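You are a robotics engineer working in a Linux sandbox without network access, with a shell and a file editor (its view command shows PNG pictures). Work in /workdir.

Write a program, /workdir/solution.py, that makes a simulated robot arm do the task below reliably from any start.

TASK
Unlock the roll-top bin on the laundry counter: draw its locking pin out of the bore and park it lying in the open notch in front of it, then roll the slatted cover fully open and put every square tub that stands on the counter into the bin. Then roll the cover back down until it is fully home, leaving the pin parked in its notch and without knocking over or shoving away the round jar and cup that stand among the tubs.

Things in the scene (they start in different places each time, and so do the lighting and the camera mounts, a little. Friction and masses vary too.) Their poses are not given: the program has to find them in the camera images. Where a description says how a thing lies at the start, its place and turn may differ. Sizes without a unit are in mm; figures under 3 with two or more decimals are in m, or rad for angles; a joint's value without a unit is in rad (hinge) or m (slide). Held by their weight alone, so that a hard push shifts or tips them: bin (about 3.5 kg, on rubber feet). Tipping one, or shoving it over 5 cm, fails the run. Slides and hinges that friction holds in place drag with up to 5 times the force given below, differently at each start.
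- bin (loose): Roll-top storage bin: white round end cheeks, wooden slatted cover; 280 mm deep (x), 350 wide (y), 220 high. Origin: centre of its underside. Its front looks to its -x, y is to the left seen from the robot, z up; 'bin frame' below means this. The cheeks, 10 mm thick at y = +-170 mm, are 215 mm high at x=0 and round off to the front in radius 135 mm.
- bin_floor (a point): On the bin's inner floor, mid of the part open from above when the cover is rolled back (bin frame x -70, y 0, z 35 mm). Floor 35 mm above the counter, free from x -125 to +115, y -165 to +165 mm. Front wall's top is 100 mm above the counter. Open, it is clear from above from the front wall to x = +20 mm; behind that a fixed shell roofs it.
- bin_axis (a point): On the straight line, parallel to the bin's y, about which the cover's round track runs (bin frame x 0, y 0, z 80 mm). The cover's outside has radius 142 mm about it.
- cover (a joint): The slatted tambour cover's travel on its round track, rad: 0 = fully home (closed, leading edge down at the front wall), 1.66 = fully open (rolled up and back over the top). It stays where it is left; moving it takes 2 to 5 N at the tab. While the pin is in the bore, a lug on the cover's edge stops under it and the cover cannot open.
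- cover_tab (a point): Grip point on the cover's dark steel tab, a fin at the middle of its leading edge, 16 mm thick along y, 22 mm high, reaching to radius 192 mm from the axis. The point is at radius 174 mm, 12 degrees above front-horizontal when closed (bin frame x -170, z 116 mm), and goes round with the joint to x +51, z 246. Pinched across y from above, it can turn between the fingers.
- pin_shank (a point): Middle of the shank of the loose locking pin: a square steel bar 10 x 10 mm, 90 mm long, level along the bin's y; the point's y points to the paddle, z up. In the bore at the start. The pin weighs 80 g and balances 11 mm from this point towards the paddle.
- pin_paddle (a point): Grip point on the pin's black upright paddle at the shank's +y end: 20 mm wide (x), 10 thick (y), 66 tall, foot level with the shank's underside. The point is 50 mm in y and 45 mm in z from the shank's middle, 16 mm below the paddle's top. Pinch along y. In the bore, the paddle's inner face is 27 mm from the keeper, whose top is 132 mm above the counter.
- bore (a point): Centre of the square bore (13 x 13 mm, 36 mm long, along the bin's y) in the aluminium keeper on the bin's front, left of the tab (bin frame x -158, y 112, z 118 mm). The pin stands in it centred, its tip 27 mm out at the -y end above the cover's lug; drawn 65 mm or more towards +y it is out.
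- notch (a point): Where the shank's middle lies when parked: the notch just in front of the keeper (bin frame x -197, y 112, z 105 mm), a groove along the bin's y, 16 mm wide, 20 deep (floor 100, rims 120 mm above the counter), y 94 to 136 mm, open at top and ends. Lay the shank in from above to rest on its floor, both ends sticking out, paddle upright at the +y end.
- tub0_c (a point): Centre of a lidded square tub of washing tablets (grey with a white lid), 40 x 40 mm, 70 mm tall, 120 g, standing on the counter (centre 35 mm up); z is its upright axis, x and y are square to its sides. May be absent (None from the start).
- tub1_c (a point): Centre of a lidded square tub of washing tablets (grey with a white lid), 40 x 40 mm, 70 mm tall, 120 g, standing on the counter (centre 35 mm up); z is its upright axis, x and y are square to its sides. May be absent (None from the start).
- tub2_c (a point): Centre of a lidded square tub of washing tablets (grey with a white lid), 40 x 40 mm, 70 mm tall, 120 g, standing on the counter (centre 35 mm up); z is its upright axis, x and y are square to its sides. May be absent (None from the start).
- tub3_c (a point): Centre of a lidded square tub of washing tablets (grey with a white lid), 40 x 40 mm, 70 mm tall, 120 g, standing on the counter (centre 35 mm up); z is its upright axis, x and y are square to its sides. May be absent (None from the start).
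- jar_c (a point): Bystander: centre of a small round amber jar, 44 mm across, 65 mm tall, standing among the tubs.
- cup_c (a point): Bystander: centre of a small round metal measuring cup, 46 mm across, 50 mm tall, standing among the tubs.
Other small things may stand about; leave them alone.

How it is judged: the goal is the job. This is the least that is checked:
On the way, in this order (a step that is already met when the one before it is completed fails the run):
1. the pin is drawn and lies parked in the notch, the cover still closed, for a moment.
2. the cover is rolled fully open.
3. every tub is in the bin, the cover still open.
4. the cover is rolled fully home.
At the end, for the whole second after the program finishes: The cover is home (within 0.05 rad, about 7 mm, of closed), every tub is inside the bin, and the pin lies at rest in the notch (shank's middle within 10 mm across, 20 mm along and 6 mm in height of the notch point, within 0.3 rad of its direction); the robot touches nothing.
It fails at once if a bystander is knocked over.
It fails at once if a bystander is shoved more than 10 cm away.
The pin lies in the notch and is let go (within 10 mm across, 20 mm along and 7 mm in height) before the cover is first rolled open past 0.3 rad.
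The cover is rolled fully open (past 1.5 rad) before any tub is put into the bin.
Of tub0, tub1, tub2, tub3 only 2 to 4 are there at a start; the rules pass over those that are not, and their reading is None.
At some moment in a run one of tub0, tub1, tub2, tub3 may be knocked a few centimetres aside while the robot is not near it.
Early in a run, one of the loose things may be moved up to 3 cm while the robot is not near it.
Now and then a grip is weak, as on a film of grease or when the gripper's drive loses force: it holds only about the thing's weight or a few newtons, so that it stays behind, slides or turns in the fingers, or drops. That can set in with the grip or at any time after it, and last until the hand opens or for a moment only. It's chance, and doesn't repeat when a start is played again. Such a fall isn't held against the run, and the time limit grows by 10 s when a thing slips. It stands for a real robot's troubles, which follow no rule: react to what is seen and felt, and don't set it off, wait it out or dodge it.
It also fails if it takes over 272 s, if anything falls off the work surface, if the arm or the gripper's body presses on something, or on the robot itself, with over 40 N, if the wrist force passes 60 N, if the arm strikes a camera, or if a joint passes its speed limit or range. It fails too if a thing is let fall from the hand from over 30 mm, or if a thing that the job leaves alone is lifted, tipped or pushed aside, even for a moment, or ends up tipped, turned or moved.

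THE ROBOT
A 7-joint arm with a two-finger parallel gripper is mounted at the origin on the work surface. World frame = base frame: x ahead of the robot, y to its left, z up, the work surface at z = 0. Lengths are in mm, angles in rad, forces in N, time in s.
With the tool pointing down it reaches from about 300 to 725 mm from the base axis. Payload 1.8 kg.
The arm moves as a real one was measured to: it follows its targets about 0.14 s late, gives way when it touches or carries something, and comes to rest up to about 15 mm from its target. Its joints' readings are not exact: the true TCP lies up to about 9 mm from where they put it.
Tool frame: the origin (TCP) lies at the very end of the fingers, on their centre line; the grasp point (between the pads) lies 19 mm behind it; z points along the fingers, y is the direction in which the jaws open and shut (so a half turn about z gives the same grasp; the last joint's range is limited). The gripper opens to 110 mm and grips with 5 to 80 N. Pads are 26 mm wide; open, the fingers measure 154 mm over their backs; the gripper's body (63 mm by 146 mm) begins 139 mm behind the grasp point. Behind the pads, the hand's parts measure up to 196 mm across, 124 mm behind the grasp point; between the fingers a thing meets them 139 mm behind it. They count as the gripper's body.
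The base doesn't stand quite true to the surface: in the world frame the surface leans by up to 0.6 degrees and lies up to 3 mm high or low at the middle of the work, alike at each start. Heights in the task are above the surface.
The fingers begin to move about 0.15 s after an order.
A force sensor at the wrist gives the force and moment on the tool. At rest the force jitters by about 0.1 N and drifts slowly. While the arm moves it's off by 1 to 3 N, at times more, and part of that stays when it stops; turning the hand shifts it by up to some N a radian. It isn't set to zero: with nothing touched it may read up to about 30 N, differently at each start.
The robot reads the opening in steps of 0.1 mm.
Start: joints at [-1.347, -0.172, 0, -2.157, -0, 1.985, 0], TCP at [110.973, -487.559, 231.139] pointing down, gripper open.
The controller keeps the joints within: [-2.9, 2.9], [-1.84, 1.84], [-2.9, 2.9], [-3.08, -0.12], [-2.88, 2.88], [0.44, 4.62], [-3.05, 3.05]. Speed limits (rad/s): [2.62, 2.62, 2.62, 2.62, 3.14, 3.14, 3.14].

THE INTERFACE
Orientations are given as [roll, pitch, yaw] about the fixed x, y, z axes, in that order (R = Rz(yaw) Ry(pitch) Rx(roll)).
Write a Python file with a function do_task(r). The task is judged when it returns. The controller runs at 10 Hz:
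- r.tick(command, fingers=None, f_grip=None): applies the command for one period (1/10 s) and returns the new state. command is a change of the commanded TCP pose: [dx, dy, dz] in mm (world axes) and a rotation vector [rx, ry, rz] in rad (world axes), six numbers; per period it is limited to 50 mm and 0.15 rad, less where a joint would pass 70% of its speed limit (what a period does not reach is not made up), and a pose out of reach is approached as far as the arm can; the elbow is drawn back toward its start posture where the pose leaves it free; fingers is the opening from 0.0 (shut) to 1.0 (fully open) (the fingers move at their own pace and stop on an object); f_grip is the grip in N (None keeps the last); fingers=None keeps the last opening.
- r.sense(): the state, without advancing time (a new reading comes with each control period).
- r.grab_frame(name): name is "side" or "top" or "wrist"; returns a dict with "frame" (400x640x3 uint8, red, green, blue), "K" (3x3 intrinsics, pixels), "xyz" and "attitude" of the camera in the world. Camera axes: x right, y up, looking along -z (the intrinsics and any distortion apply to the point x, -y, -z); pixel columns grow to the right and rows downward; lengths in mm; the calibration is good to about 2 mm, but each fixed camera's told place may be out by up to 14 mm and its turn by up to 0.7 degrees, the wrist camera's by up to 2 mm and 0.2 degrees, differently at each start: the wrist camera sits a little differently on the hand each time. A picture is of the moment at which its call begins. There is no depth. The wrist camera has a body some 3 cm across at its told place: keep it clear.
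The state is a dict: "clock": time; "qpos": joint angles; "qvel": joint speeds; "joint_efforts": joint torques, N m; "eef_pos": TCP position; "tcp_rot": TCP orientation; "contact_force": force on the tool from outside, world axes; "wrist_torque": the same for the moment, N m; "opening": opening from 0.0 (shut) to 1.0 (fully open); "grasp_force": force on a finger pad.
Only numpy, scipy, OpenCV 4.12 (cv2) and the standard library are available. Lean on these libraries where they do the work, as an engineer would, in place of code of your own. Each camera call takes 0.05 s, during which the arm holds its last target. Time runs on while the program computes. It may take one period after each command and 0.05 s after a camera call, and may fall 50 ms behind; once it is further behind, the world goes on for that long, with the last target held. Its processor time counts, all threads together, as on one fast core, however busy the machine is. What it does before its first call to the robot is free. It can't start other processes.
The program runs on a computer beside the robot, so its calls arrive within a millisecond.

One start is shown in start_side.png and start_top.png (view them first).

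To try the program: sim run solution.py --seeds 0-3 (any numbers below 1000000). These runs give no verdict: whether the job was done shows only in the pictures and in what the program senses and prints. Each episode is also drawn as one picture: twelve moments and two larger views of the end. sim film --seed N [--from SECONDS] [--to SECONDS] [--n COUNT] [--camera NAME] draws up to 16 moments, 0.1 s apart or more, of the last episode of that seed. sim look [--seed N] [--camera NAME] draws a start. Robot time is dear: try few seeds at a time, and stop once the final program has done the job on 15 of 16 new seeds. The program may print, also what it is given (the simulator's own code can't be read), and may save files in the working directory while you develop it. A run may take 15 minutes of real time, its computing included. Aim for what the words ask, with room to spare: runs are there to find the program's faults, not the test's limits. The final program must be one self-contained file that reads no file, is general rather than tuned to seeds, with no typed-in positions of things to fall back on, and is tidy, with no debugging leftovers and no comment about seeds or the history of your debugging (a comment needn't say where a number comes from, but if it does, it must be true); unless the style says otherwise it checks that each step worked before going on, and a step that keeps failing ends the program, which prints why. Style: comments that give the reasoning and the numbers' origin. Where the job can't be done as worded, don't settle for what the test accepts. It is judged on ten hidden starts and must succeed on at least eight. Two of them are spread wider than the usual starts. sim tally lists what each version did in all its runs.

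View /workdir/start_side.png

View /workdir/start_top.png

```bash
cd /workdir; ls -la; sim --help; nproc; python3 -c "import cv2,scipy,numpy;print(cv2.__version__,scipy.__version__,numpy.__version__)"
```

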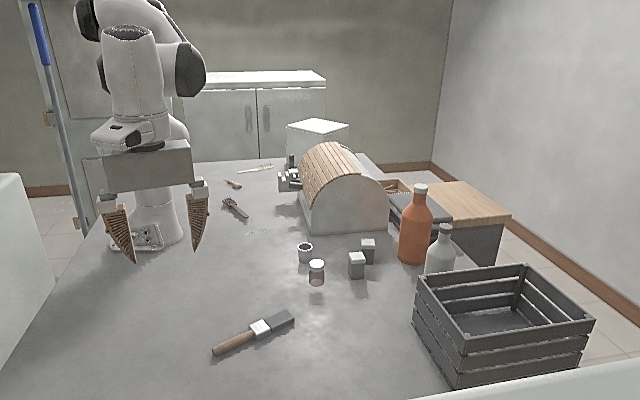

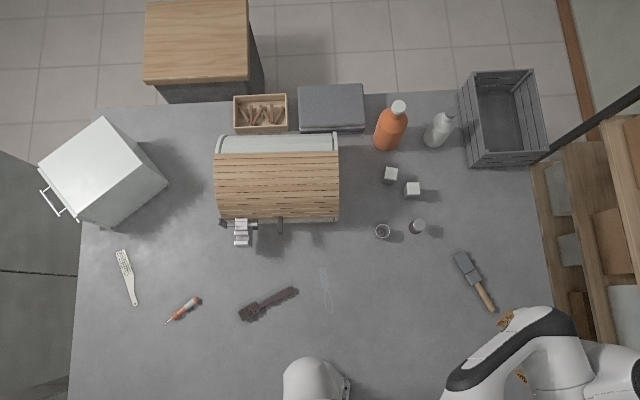

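```text
total 672
drwxr-xr-x  3 agent agent   4096 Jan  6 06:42 .
drwxr-xr-x 23 root  root    4096 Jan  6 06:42 ..
drwxr-xr-x  2 agent agent   4096 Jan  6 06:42 pics
-rw-r--r--  1 agent agent 357095 Jan  1  1970 start_side.png
-rw-r--r--  1 agent agent 313797 Jan  1  1970 start_top.png
usage: sim [-h] {run,look,film,tally} ...

positional arguments:
  {run,look,film,tally}

options:
  -h, --help            show this help message and exit
4
4.12.0 1.16.1 2.3.5
```

```bash
cd /workdir; for c in run look film tally; do sim $c --help; done; for s in 1 2 3 4 5 6; do sim look --seed $s --camera top; done; sim look --seed 1 --camera wrist; ls pics
```

```text
usage: sim run [-h] [--seeds SEEDS] [--film] program

positional arguments:
  program

options:
  -h, --help     show this help message and exit
  --seeds SEEDS
  --film
usage: sim look [-h] [--seed SEED] [--camera CAMERA]

options:
  -h, --help       show this help message and exit
  --seed SEED
  --camera CAMERA
usage: sim film [-h] [--seed SEED] [--from START] [--to STOP] [--n N]
                [--camera CAMERA]

options:
  -h, --help       show this help message and exit
  --seed SEED
  --from START
  --to STOP
  --n N
  --camera CAMERA
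usage: sim tally [-h] [program]

positional arguments:
  program

options:
  -h, --help  show this help message and exit
picture: /workdir/pics/look_1.png
picture: /workdir/pics/look_2.png
picture: /workdir/pics/look_3.png
picture: /workdir/pics/look_4.png
picture: /workdir/pics/look_5.png
picture: /workdir/pics/look_6.png
picture: /workdir/pics/look_7.png
look_1.png
look_2.png
look_3.png
look_4.png
look_5.png
look_6.png
look_7.png
```

```bash
cd /workdir; python3 -c "
import cv2,numpy as np
I=[cv2.imread(f'pics/look_{i}.png') for i in range(1,8)]
print([i.shape for i in I])
cv2.imwrite('m.png',np.vstack([np.hstack(I[i:i+2]) for i in (0,2,4)]))"
```

View /workdir/m.png

View /workdir/pics/look_7.png

```text
[(400, 640, 3), (400, 640, 3), (400, 640, 3), (400, 640, 3), (400, 640, 3), (400, 640, 3), (400, 640, 3)]
```

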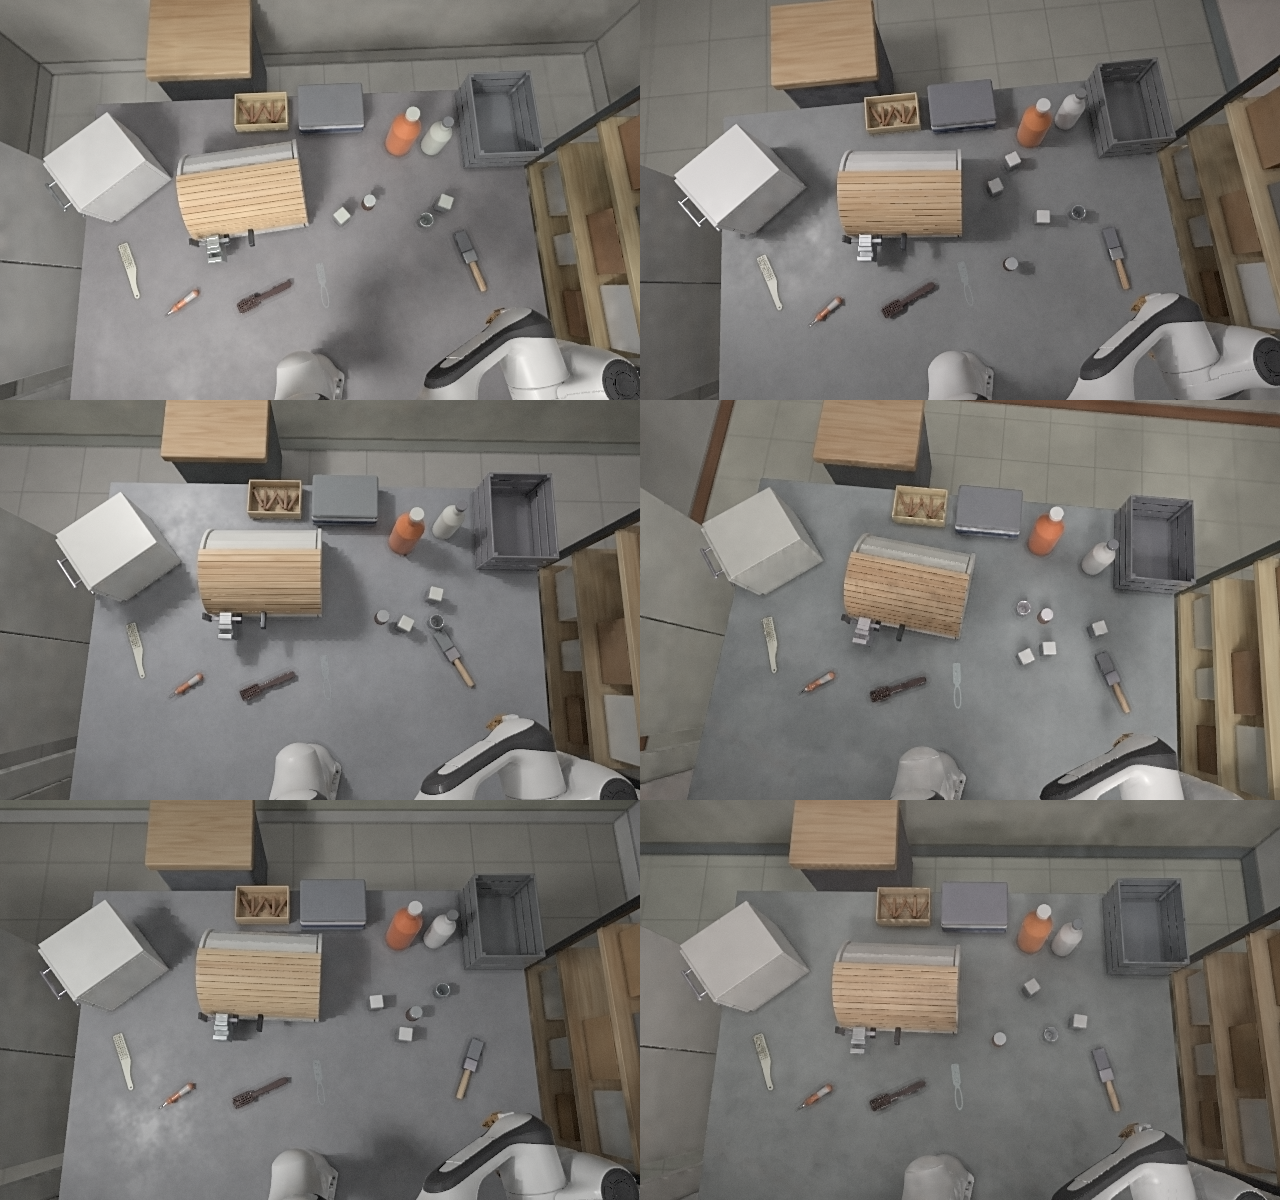

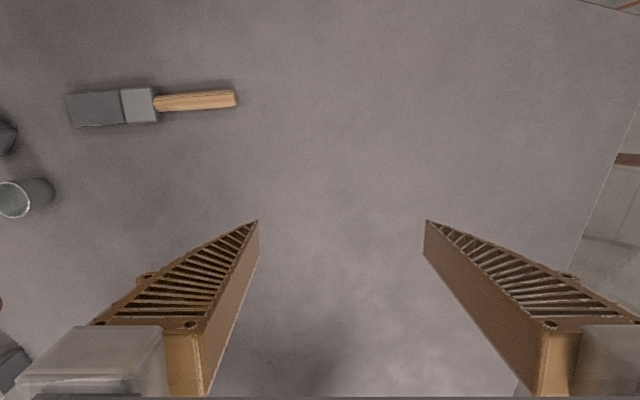

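```bash
cd /workdir; mkdir -p d; cat > e0.py <<'E'
import numpy as np, cv2, pickle
from scipy.spatial.transform import Rotation as Rot
np.set_printoptions(precision=3,suppress=True,linewidth=160)
def do_task(r):
    s=r.sense(); print(s)
    for n in ('side','top','wrist'):
        f=r.grab_frame(n); print(n,{k:v for k,v in f.items() if k!='frame'})
        pickle.dump(f,open(f'd/e0_{n}.pk','wb'))
    print([a for a in dir(r) if not a.startswith('_')])
E
sim run e0.py --seeds 1
```

```text
seed 1: ran (1.45 s)
  peaks (forces smoothed over 0.04 s; joint_speed as a share of its limit): {'wrist_N': 0.05, 'joint_speed': 0.0}
  printed:
    {'clock': 0.0, 'qpos': array([-1.347, -0.173,  0.   , -2.157,  0.   ,  1.985, -0.   ]), 'qvel': array([-0.003, -0.001,  0.004,  0.003,  0.002,  0.003,  0.002]), 'joint_efforts': array([  0.001, -26.662,  -0.143,  25.161,   0.732,   2.665,  -0.022]), 'eef_pos': array([ 110.945, -487.418,  231.253]), 'tcp_rot': array([ 3.142, -0.   , -1.347]), 'contact_force': array([ 0.667, -4.399, -1.976]), 'wrist_torque': array([ 0.012, -0.012,  0.018]), 'grasp_force': 0.0, 'opening': 1.0004343891402716}
    side {'K': array([[390.767,   0.   , 313.494],
           [  0.   , 390.767, 199.695],
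           [  0.   ,   0.   ,   1.   ]]), 'xyz': array([  293.281, -1215.218,   637.099]), 'attitude': array([ 1.154,  0.032, -0.197])}
    top {'K': array([[381.803,   0.   , 323.595],
           [  0.   , 381.803, 207.665],
           [  0.   ,   0.   ,   1.   ]]), 'xyz': array([ 260.653,  -52.561, 1257.749]), 'attitude': array([ 0.204,  0.024, -1.612])}
    wrist {'K': array([[349.16 ,   0.   , 313.001],
           [  0.   , 349.16 , 199.275],
           [  0.   ,   0.   ,   1.   ]]), 'xyz': array([ 148.036, -561.002,  452.777]), 'attitude': array([-0.244, -0.   , -2.917])}
    ['MotionError', 'grab_frame', 'sense', 'tick']
1 run
```

```bash
cd /workdir; cat > u.py <<'E'
import numpy as np, cv2, pickle
from scipy.spatial.transform import Rotation as Rot
np.set_printoptions(precision=3,suppress=True,linewidth=160)
def camR(f): return Rot.from_euler('xyz',f['attitude']).as_matrix()@np.diag([1,-1,-1.])
def back(f,uv,z):
    d=camR(f)@np.linalg.solve(f['K'],[uv[0],uv[1],1]); return f['xyz']+d*(z-f['xyz'][2])/d[2]
def proj(f,P):
    q=(np.asarray(P)-f['xyz'])@camR(f)@f['K'].T; return q[...,:2]/q[...,2:]
E
python3 -c "
from u import *
f=pickle.load(open('d/e0_top.pk','rb'))
for uv,z in [((251,238),120),((212,243),132),((342,214),70),((445,201),70),((369,201),65),((426,218),50),((410,114),200),((403,150),0),((440,150),0),((470,168),150),((160,185),0),((110,222),250),((330,130),50),((465,240),0),((320,285),0)]: print(uv,back(f,uv,z))
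cv2.imwrite('m.png',cv2.resize(f['frame'][90:310,150:520,::-1],None,fx=4,fy=4,interpolation=cv2.INTER_CUBIC))
"
```

View /workdir/m.png

```text
(251, 238) [413.617 186.619 120.   ]
(212, 243) [402.138 300.623 132.   ]
(342, 214) [484.034 -91.97   70.   ]
(445, 201) [ 511.128 -419.438   70.   ]
(369, 201) [ 523.273 -180.325   65.   ]
(426, 218) [ 462.706 -359.649   50.   ]
(410, 114) [ 751.719 -304.047  200.   ]
(403, 150) [ 712.44  -316.034    0.   ]
(440, 150) [ 706.167 -442.807    0.   ]
(470, 168) [ 591.915 -479.715  150.   ]
(160, 185) [626.956 525.925   0.   ]
(110, 222) [456.542 542.972 250.   ]
(330, 130) [777.451 -66.802  50.   ]
(465, 240) [ 392.363 -492.375    0.   ]
(320, 285) [267.308 -11.578   0.   ]
```

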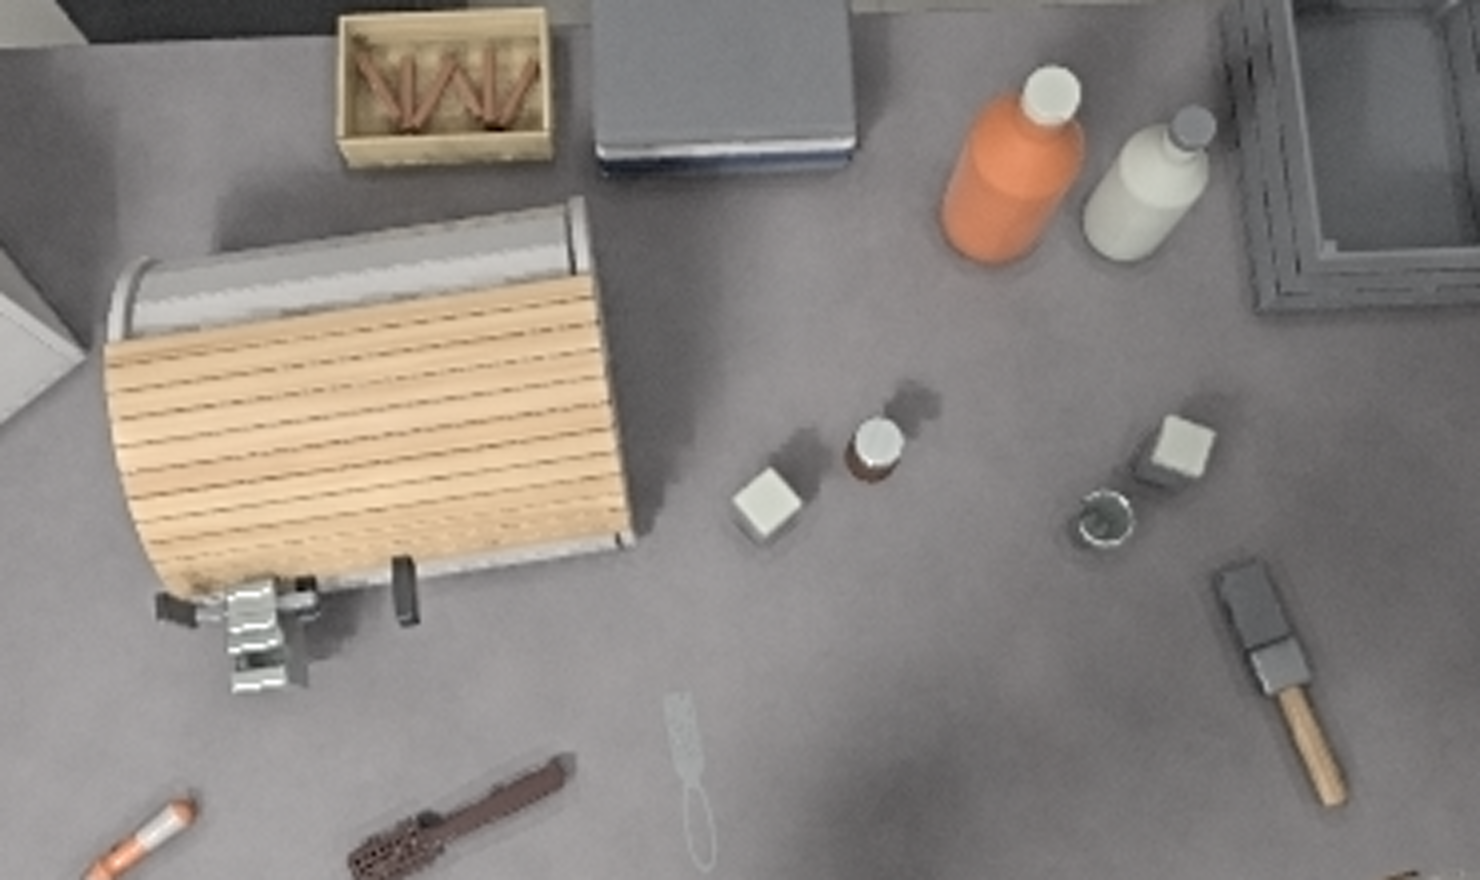

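```bash
cd /workdir; cat > e1.py <<'E'
import numpy as np, cv2, pickle
from scipy.spatial.transform import Rotation as Rot
np.set_printoptions(precision=2,suppress=True,linewidth=160)
def down(yaw): return Rot.from_euler('xyz',[np.pi,0,yaw])
class A:
    def __init__(s,r):
        s.r=r; s.s=r.sense(); s.p=s.s['eef_pos'].copy(); s.R=Rot.from_euler('xyz',s.s['tcp_rot']); s.log=[]; s.fr=[]
    def step(s,p,R,**k):
        s.s=s.r.tick(np.r_[p-s.p,(R*s.R.inv()).as_rotvec()],**k); s.p=np.array(p,float); s.R=R; s.log.append((s.p.copy(),s.R.as_rotvec(),s.s))
    def go(s,p,R,v=250,**k):
        p=np.array(p,float);p0=s.p.copy();R0=s.R;rv=(R*R0.inv()).as_rotvec()
        n=int(max(np.linalg.norm(p-p0)/v,np.linalg.norm(rv)/0.8)*15)+2
        for i in range(1,n+1):
            u=i/n;u=u*u*(3-2*u); s.step(p0+u*(p-p0),Rot.from_rotvec(rv*u)*R0,**k)
    def err(s): return np.r_[s.s['eef_pos']-s.p,1000*(Rot.from_euler('xyz',s.s['tcp_rot'])*s.R.inv()).as_rotvec()]
    def wait(s,n,**k):
        for i in range(n): s.step(s.p,s.R,**k)
    def snap(s,n='wrist'):
        f=s.r.grab_frame(n); f['s']=s.r.sense(); s.fr.append(f)
def do_task(r):
    a=A(r); a.snap('top'); a.snap('side')
    for p,y in [((400,-300,330),0),((450,-120,300),0),((430,-92,150),0),((430,200,400),.15),((400,290,260),.15),((400,345,215),.15),((360,290,215),.15),((390,186,215),.15)]:
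        a.go(p,down(y)); print('at',p)
        for i in range(4): a.wait(2); print('  ',a.err(),a.s['contact_force'])
        a.snap()
    for d in ([1,0,0],[0,1,0],[0,0,1]):
        for sg in (1,-1):
            o=[]
            for i in range(12):
                a.step(a.p+sg*np.array(d),a.R); o.append(a.err()[:3]@d)
            a.wait(4);o.append(a.err()[:3]@d)
            print(d,sg,np.array(o))
    for fg in (0.5,0.25,0):
        o=[]
        for i in range(8): a.wait(1,fingers=fg,f_grip=20); o.append(a.s['opening'])
        print(np.array(o),a.s['grasp_force']); a.snap()
    pickle.dump((a.fr,a.log),open('d/e1.pk','wb'))
E
sim run e1.py --seeds 1; python3 -c "
from u import *
F,L=pickle.load(open('d/e1.pk','rb'))
for f in F[2:]:
    R=Rot.from_euler('xyz',f['s']['tcp_rot']).as_matrix(); print((f['xyz']-f['s']['eef_pos'])@R, Rot.from_matrix(R.T@camR(f)).as_rotvec())
I=[f['frame'][...,::-1] for f in F[2:]]; I.append(I[-1])
cv2.imwrite('m.png',np.vstack([np.hstack(I[i:i+3]) for i in (0,3,6,9)]))"
```

View /workdir/m.png

```text
seed 1: ran (31.15 s)
  peaks (forces smoothed over 0.04 s; joint_speed as a share of its limit): {'wrist_N': 1.43, 'joint_speed': 0.21}
  printed:
    at (400, -300, 330)
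       [ -2.57   1.15  -4.13 -14.85  -0.6  -16.12] [ 0.52 -3.43 -1.87]
       [ -2.66   0.97  -4.08 -12.4   -1.84 -14.82] [ 1.08 -3.36 -2.17]
       [ -2.6    1.2   -3.9  -10.48  -3.45 -14.36] [ 0.86 -3.55 -1.74]
       [ -2.17   1.78  -3.82  -8.73  -4.92 -12.96] [ 0.97 -3.36 -2.4 ]
    at (450, -120, 300)
       [ 2.96 -2.33 -2.97 -3.09 20.69 19.76] [ 1.15 -3.15 -1.78]
       [ 2.69 -3.12 -2.68  0.85 18.57 17.1 ] [ 0.85 -3.8  -1.97]
       [ 2.73 -2.69 -2.32  5.07 16.44 15.69] [ 1.13 -3.6  -1.79]
       [ 3.01 -1.13 -2.22  8.78 14.83 15.12] [ 0.97 -2.94 -2.17]
    at (430, -92, 150)
       [-2.48  1.08 -0.63  7.63  8.71 12.52] [ 0.73 -3.46 -2.43]
       [-1.75  1.14 -0.26 10.09  5.83 11.22] [ 0.76 -3.84 -2.16]
       [-1.52  1.73 -0.06 12.63  4.79 10.29] [ 0.77 -3.53 -1.6 ]
       [-1.32  2.38  0.11 14.57  4.02  9.7 ] [ 1.01 -3.71 -1.92]
    at (430, 200, 400)
       [-1.83  0.82 -4.85 11.96 -5.52 11.96] [ 0.95 -3.03 -1.36]
       [-1.44  0.49 -5.18 14.42 -2.72 11.51] [ 1.03 -3.43 -2.06]
       [-1.49  0.33 -5.14 14.9  -2.23 11.43] [ 0.78 -3.2  -1.93]
       [-1.72  0.56 -5.   15.04 -2.19 11.65] [ 0.88 -3.23 -1.98]
    at (400, 290, 260)
       [-2.78  1.49 -1.81  8.05 18.48 11.69] [ 0.58 -3.07 -1.96]
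       [-2.01  0.87 -1.41  8.93 17.53 10.84] [ 0.74 -3.35 -1.31]
       [-1.64  0.4  -1.06  9.36 17.1  10.37] [ 1.11 -3.15 -1.86]
       [-1.77  0.57 -0.79  9.47 16.67 10.43] [ 0.87 -3.33 -1.87]
    at (400, 345, 215)
       [-6.29 -1.61 -7.39  7.19 18.97 10.65] [ 0.51 -2.68 -2.91]
       [-4.25 -1.26 -6.04  8.87 16.25  9.36] [ 1.58 -3.29 -1.74]
       [-2.82 -1.14 -4.75 10.71 14.23  8.44] [ 0.88 -3.47 -1.93]
       [-2.98 -0.95 -4.68 10.87 14.21  9.49] [ 0.67 -3.26 -2.12]
    at (360, 290, 215)
       [  6.56   4.37  -2.79  -1.74  12.23 -17.4 ] [ 1.01 -3.98 -1.49]
       [  3.5    3.15  -2.65  -1.27  12.36 -15.55] [ 0.59 -3.62 -2.14]
       [  2.93   3.16  -3.06  -0.73  13.94 -15.13] [ 1.05 -3.29 -2.29]
       [  2.83   3.31  -3.01   0.4   14.71 -15.09] [ 0.87 -3.57 -2.16]
    at (390, 186, 215)
       [  5.07   5.66  -3.86   7.73  16.28 -17.24] [ 0.76 -3.27 -1.85]
       [  4.11   6.19  -4.21   6.78  16.61 -15.03] [ 0.98 -3.17 -2.22]
       [  3.75   6.8   -4.25   6.18  16.43 -13.24] [ 0.91 -3.14 -1.72]
       [  3.59   7.15  -4.22   5.65  16.1  -12.2 ] [ 0.88 -3.38 -2.09]
    [1, 0, 0] 1 [ 2.65  1.8   1.04  0.31 -0.42 -1.17 -1.93 -2.71 -3.49 -4.24 -4.86 -5.37 -4.59]
    [1, 0, 0] -1 [-3.57 -2.6  -1.68 -0.79  0.1   0.99  1.88  2.78  3.67  4.56  5.45  6.29  5.75]
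    [0, 1, 0] 1 [ 2.65  1.91  1.45  1.08  0.68  0.25 -0.22 -0.7  -1.19 -1.67 -2.17 -2.66 -1.94]
    [0, 1, 0] -1 [-0.94  0.06  1.03  1.79  2.29  2.68  3.04  3.43  3.85  4.25  4.65  5.01  3.94]
    [0, 0, 1] 1 [ -5.17  -6.18  -7.1   -7.76  -8.17  -8.46  -8.7   -8.93  -9.2   -9.52  -9.86 -10.22  -8.98]
    [0, 0, 1] -1 [-7.98 -6.98 -5.98 -4.98 -3.99 -2.98 -1.98 -1.   -0.29  0.08  0.27  0.44 -0.8 ]
    [1.   0.92 0.61 0.51 0.5  0.5  0.5  0.5 ] 0.0
    [0.5  0.42 0.27 0.25 0.25 0.25 0.25 0.25] 0.0
    [0.25 0.17 0.02 0.   0.   0.   0.   0.  ] 0.0
seed 1 drawn, picture: /workdir/pics/film_2_1.png
1 run
[  80.042  -19.789 -221.46 ] [-0.192 -0.191  1.562]
[  80.074  -19.707 -221.434] [-0.193 -0.191  1.561]
[  80.055  -19.821 -221.452] [-0.192 -0.191  1.561]
[  80.075  -19.808 -221.489] [-0.192 -0.191  1.562]
[  80.099  -19.793 -221.428] [-0.192 -0.192  1.562]
[  80.09   -19.776 -221.478] [-0.192 -0.191  1.562]
[  80.055  -19.836 -221.486] [-0.192 -0.191  1.562]
[  80.073  -19.794 -221.487] [-0.192 -0.192  1.561]
[  80.052  -19.844 -221.496] [-0.192 -0.191  1.561]
[  80.055  -19.838 -221.493] [-0.192 -0.191  1.561]
[  80.055  -19.84  -221.492] [-0.192 -0.191  1.561]
```

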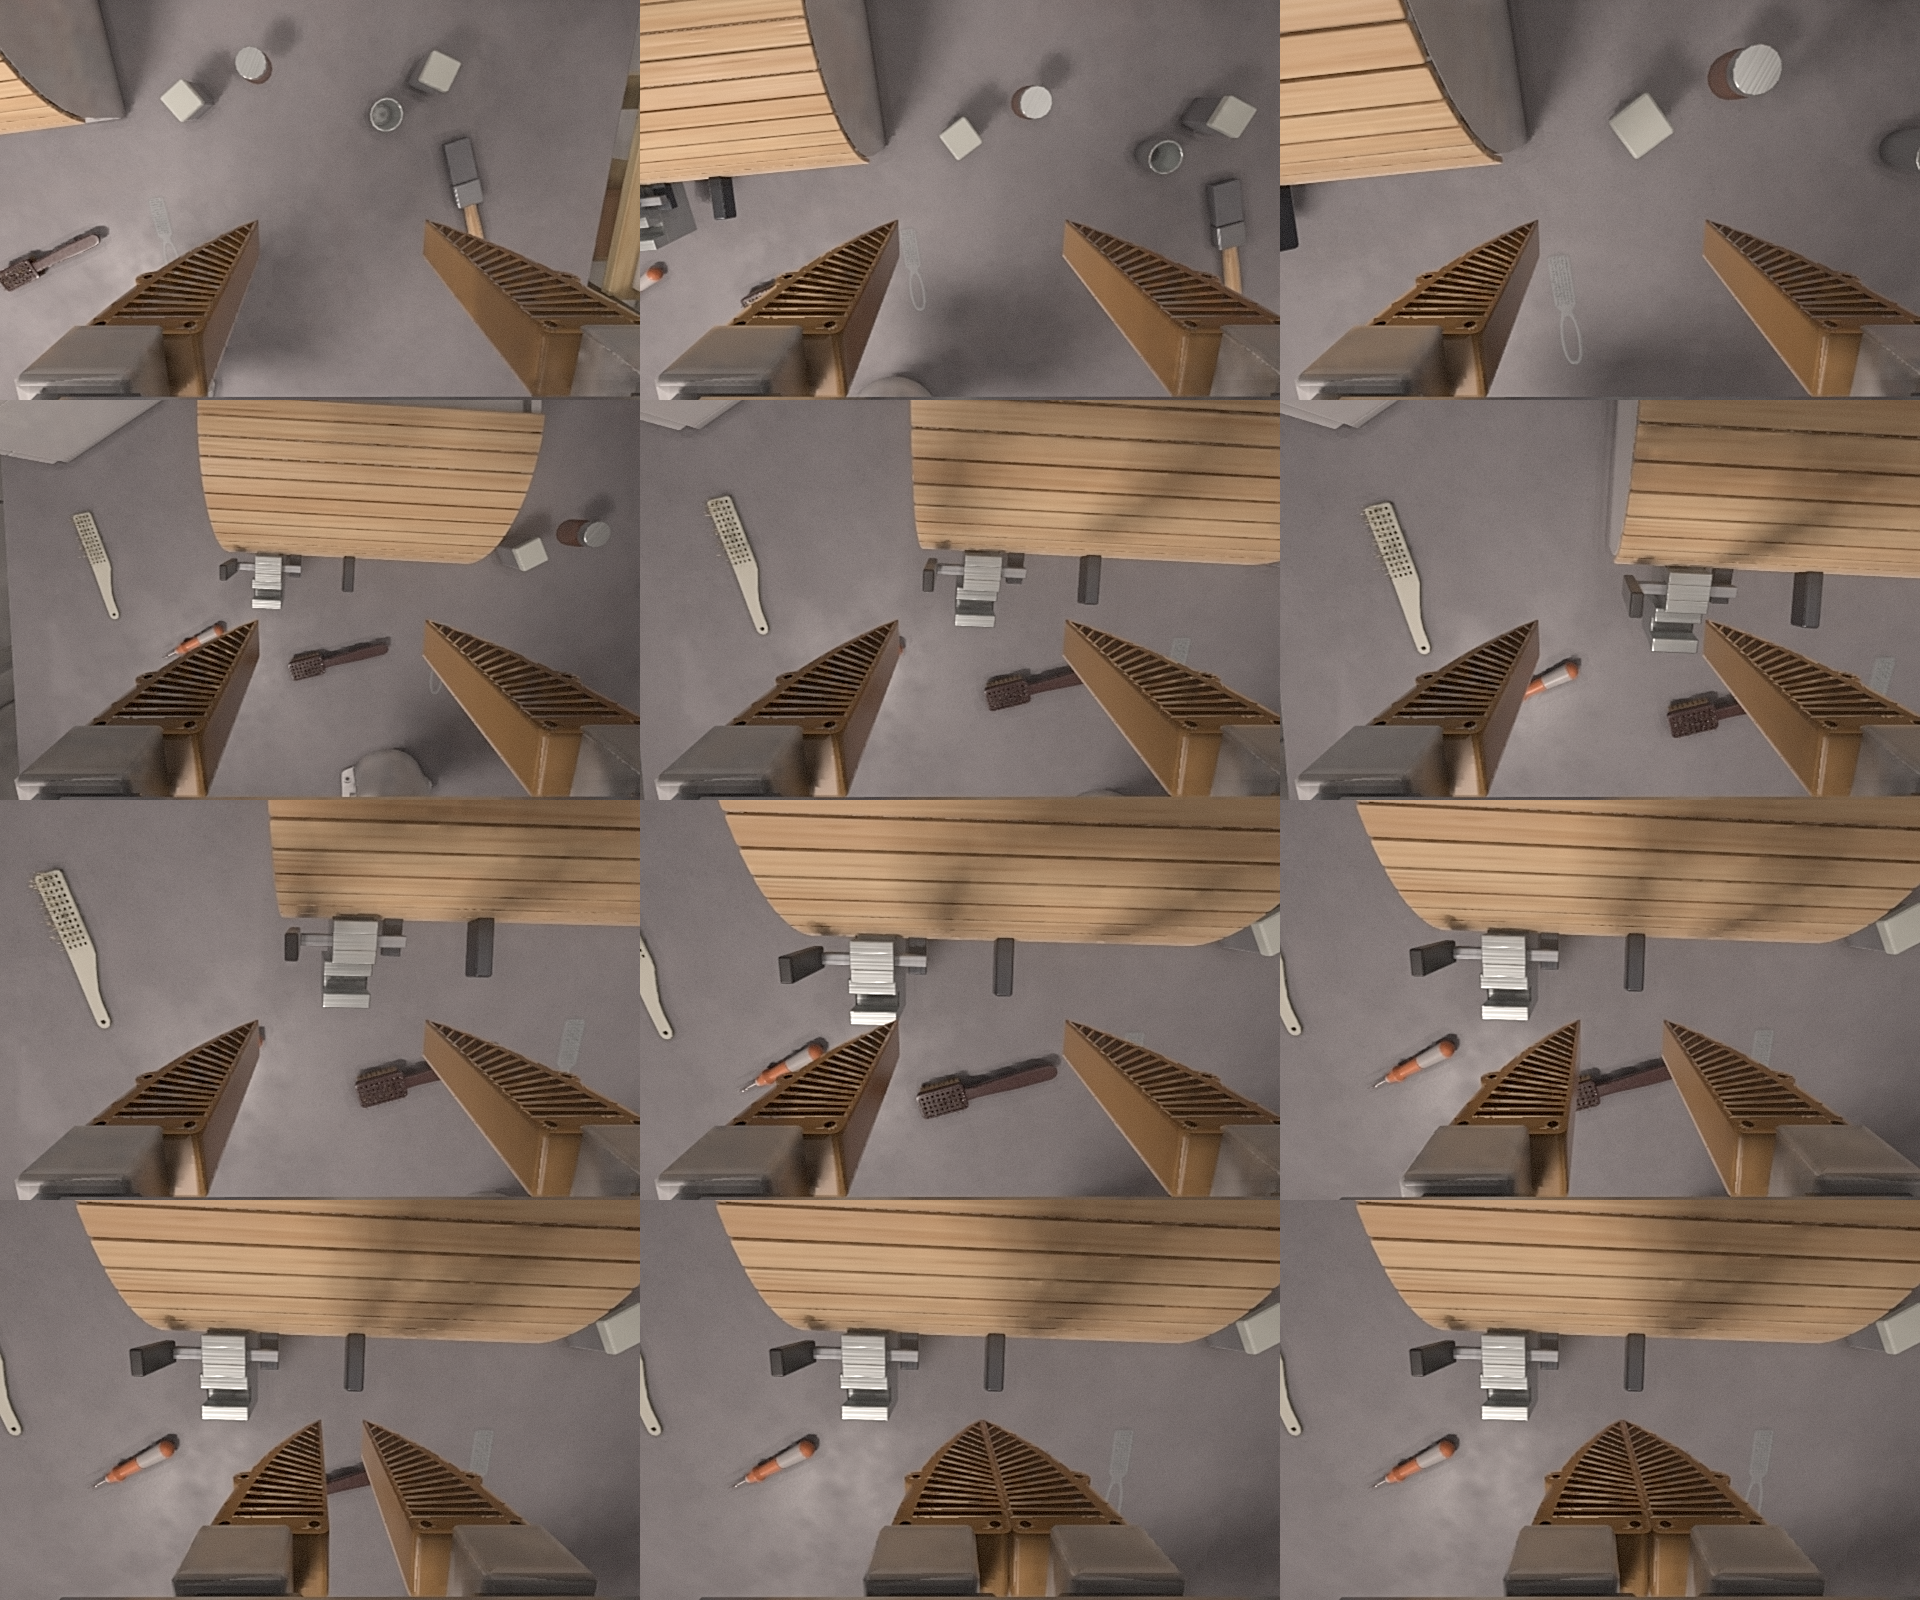

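```bash
cd /workdir; python3 -c "
from u import *
F,L=pickle.load(open('d/e1.pk','rb'))
f=F[2];R=Rot.from_euler('xyz',f['s']['tcp_rot']).as_matrix()
print(proj(f,f['s']['eef_pos']+np.array([[13,55,0],[13,-55,0],[-13,55,0],[-13,-55,0],[13,0,0]])@R.T))
z=lambda i,x,y:cv2.resize(F[i]['frame'][y:y+130,x:x+240,::-1],None,fx=4,fy=4,interpolation=cv2.INTER_CUBIC)
cv2.imwrite('m.png',np.vstack([np.hstack([z(6,260,130),z(7,320,140)]),np.hstack([z(8,270,100),z(9,130,110)]),np.hstack([z(2,220,190),z(4,320,40)])]))
"
```

View /workdir/m.png

```text
[[425.718 216.614]
 [259.544 216.56 ]
 [422.711 253.25 ]
 [260.942 253.21 ]
 [342.645 216.587]]
```

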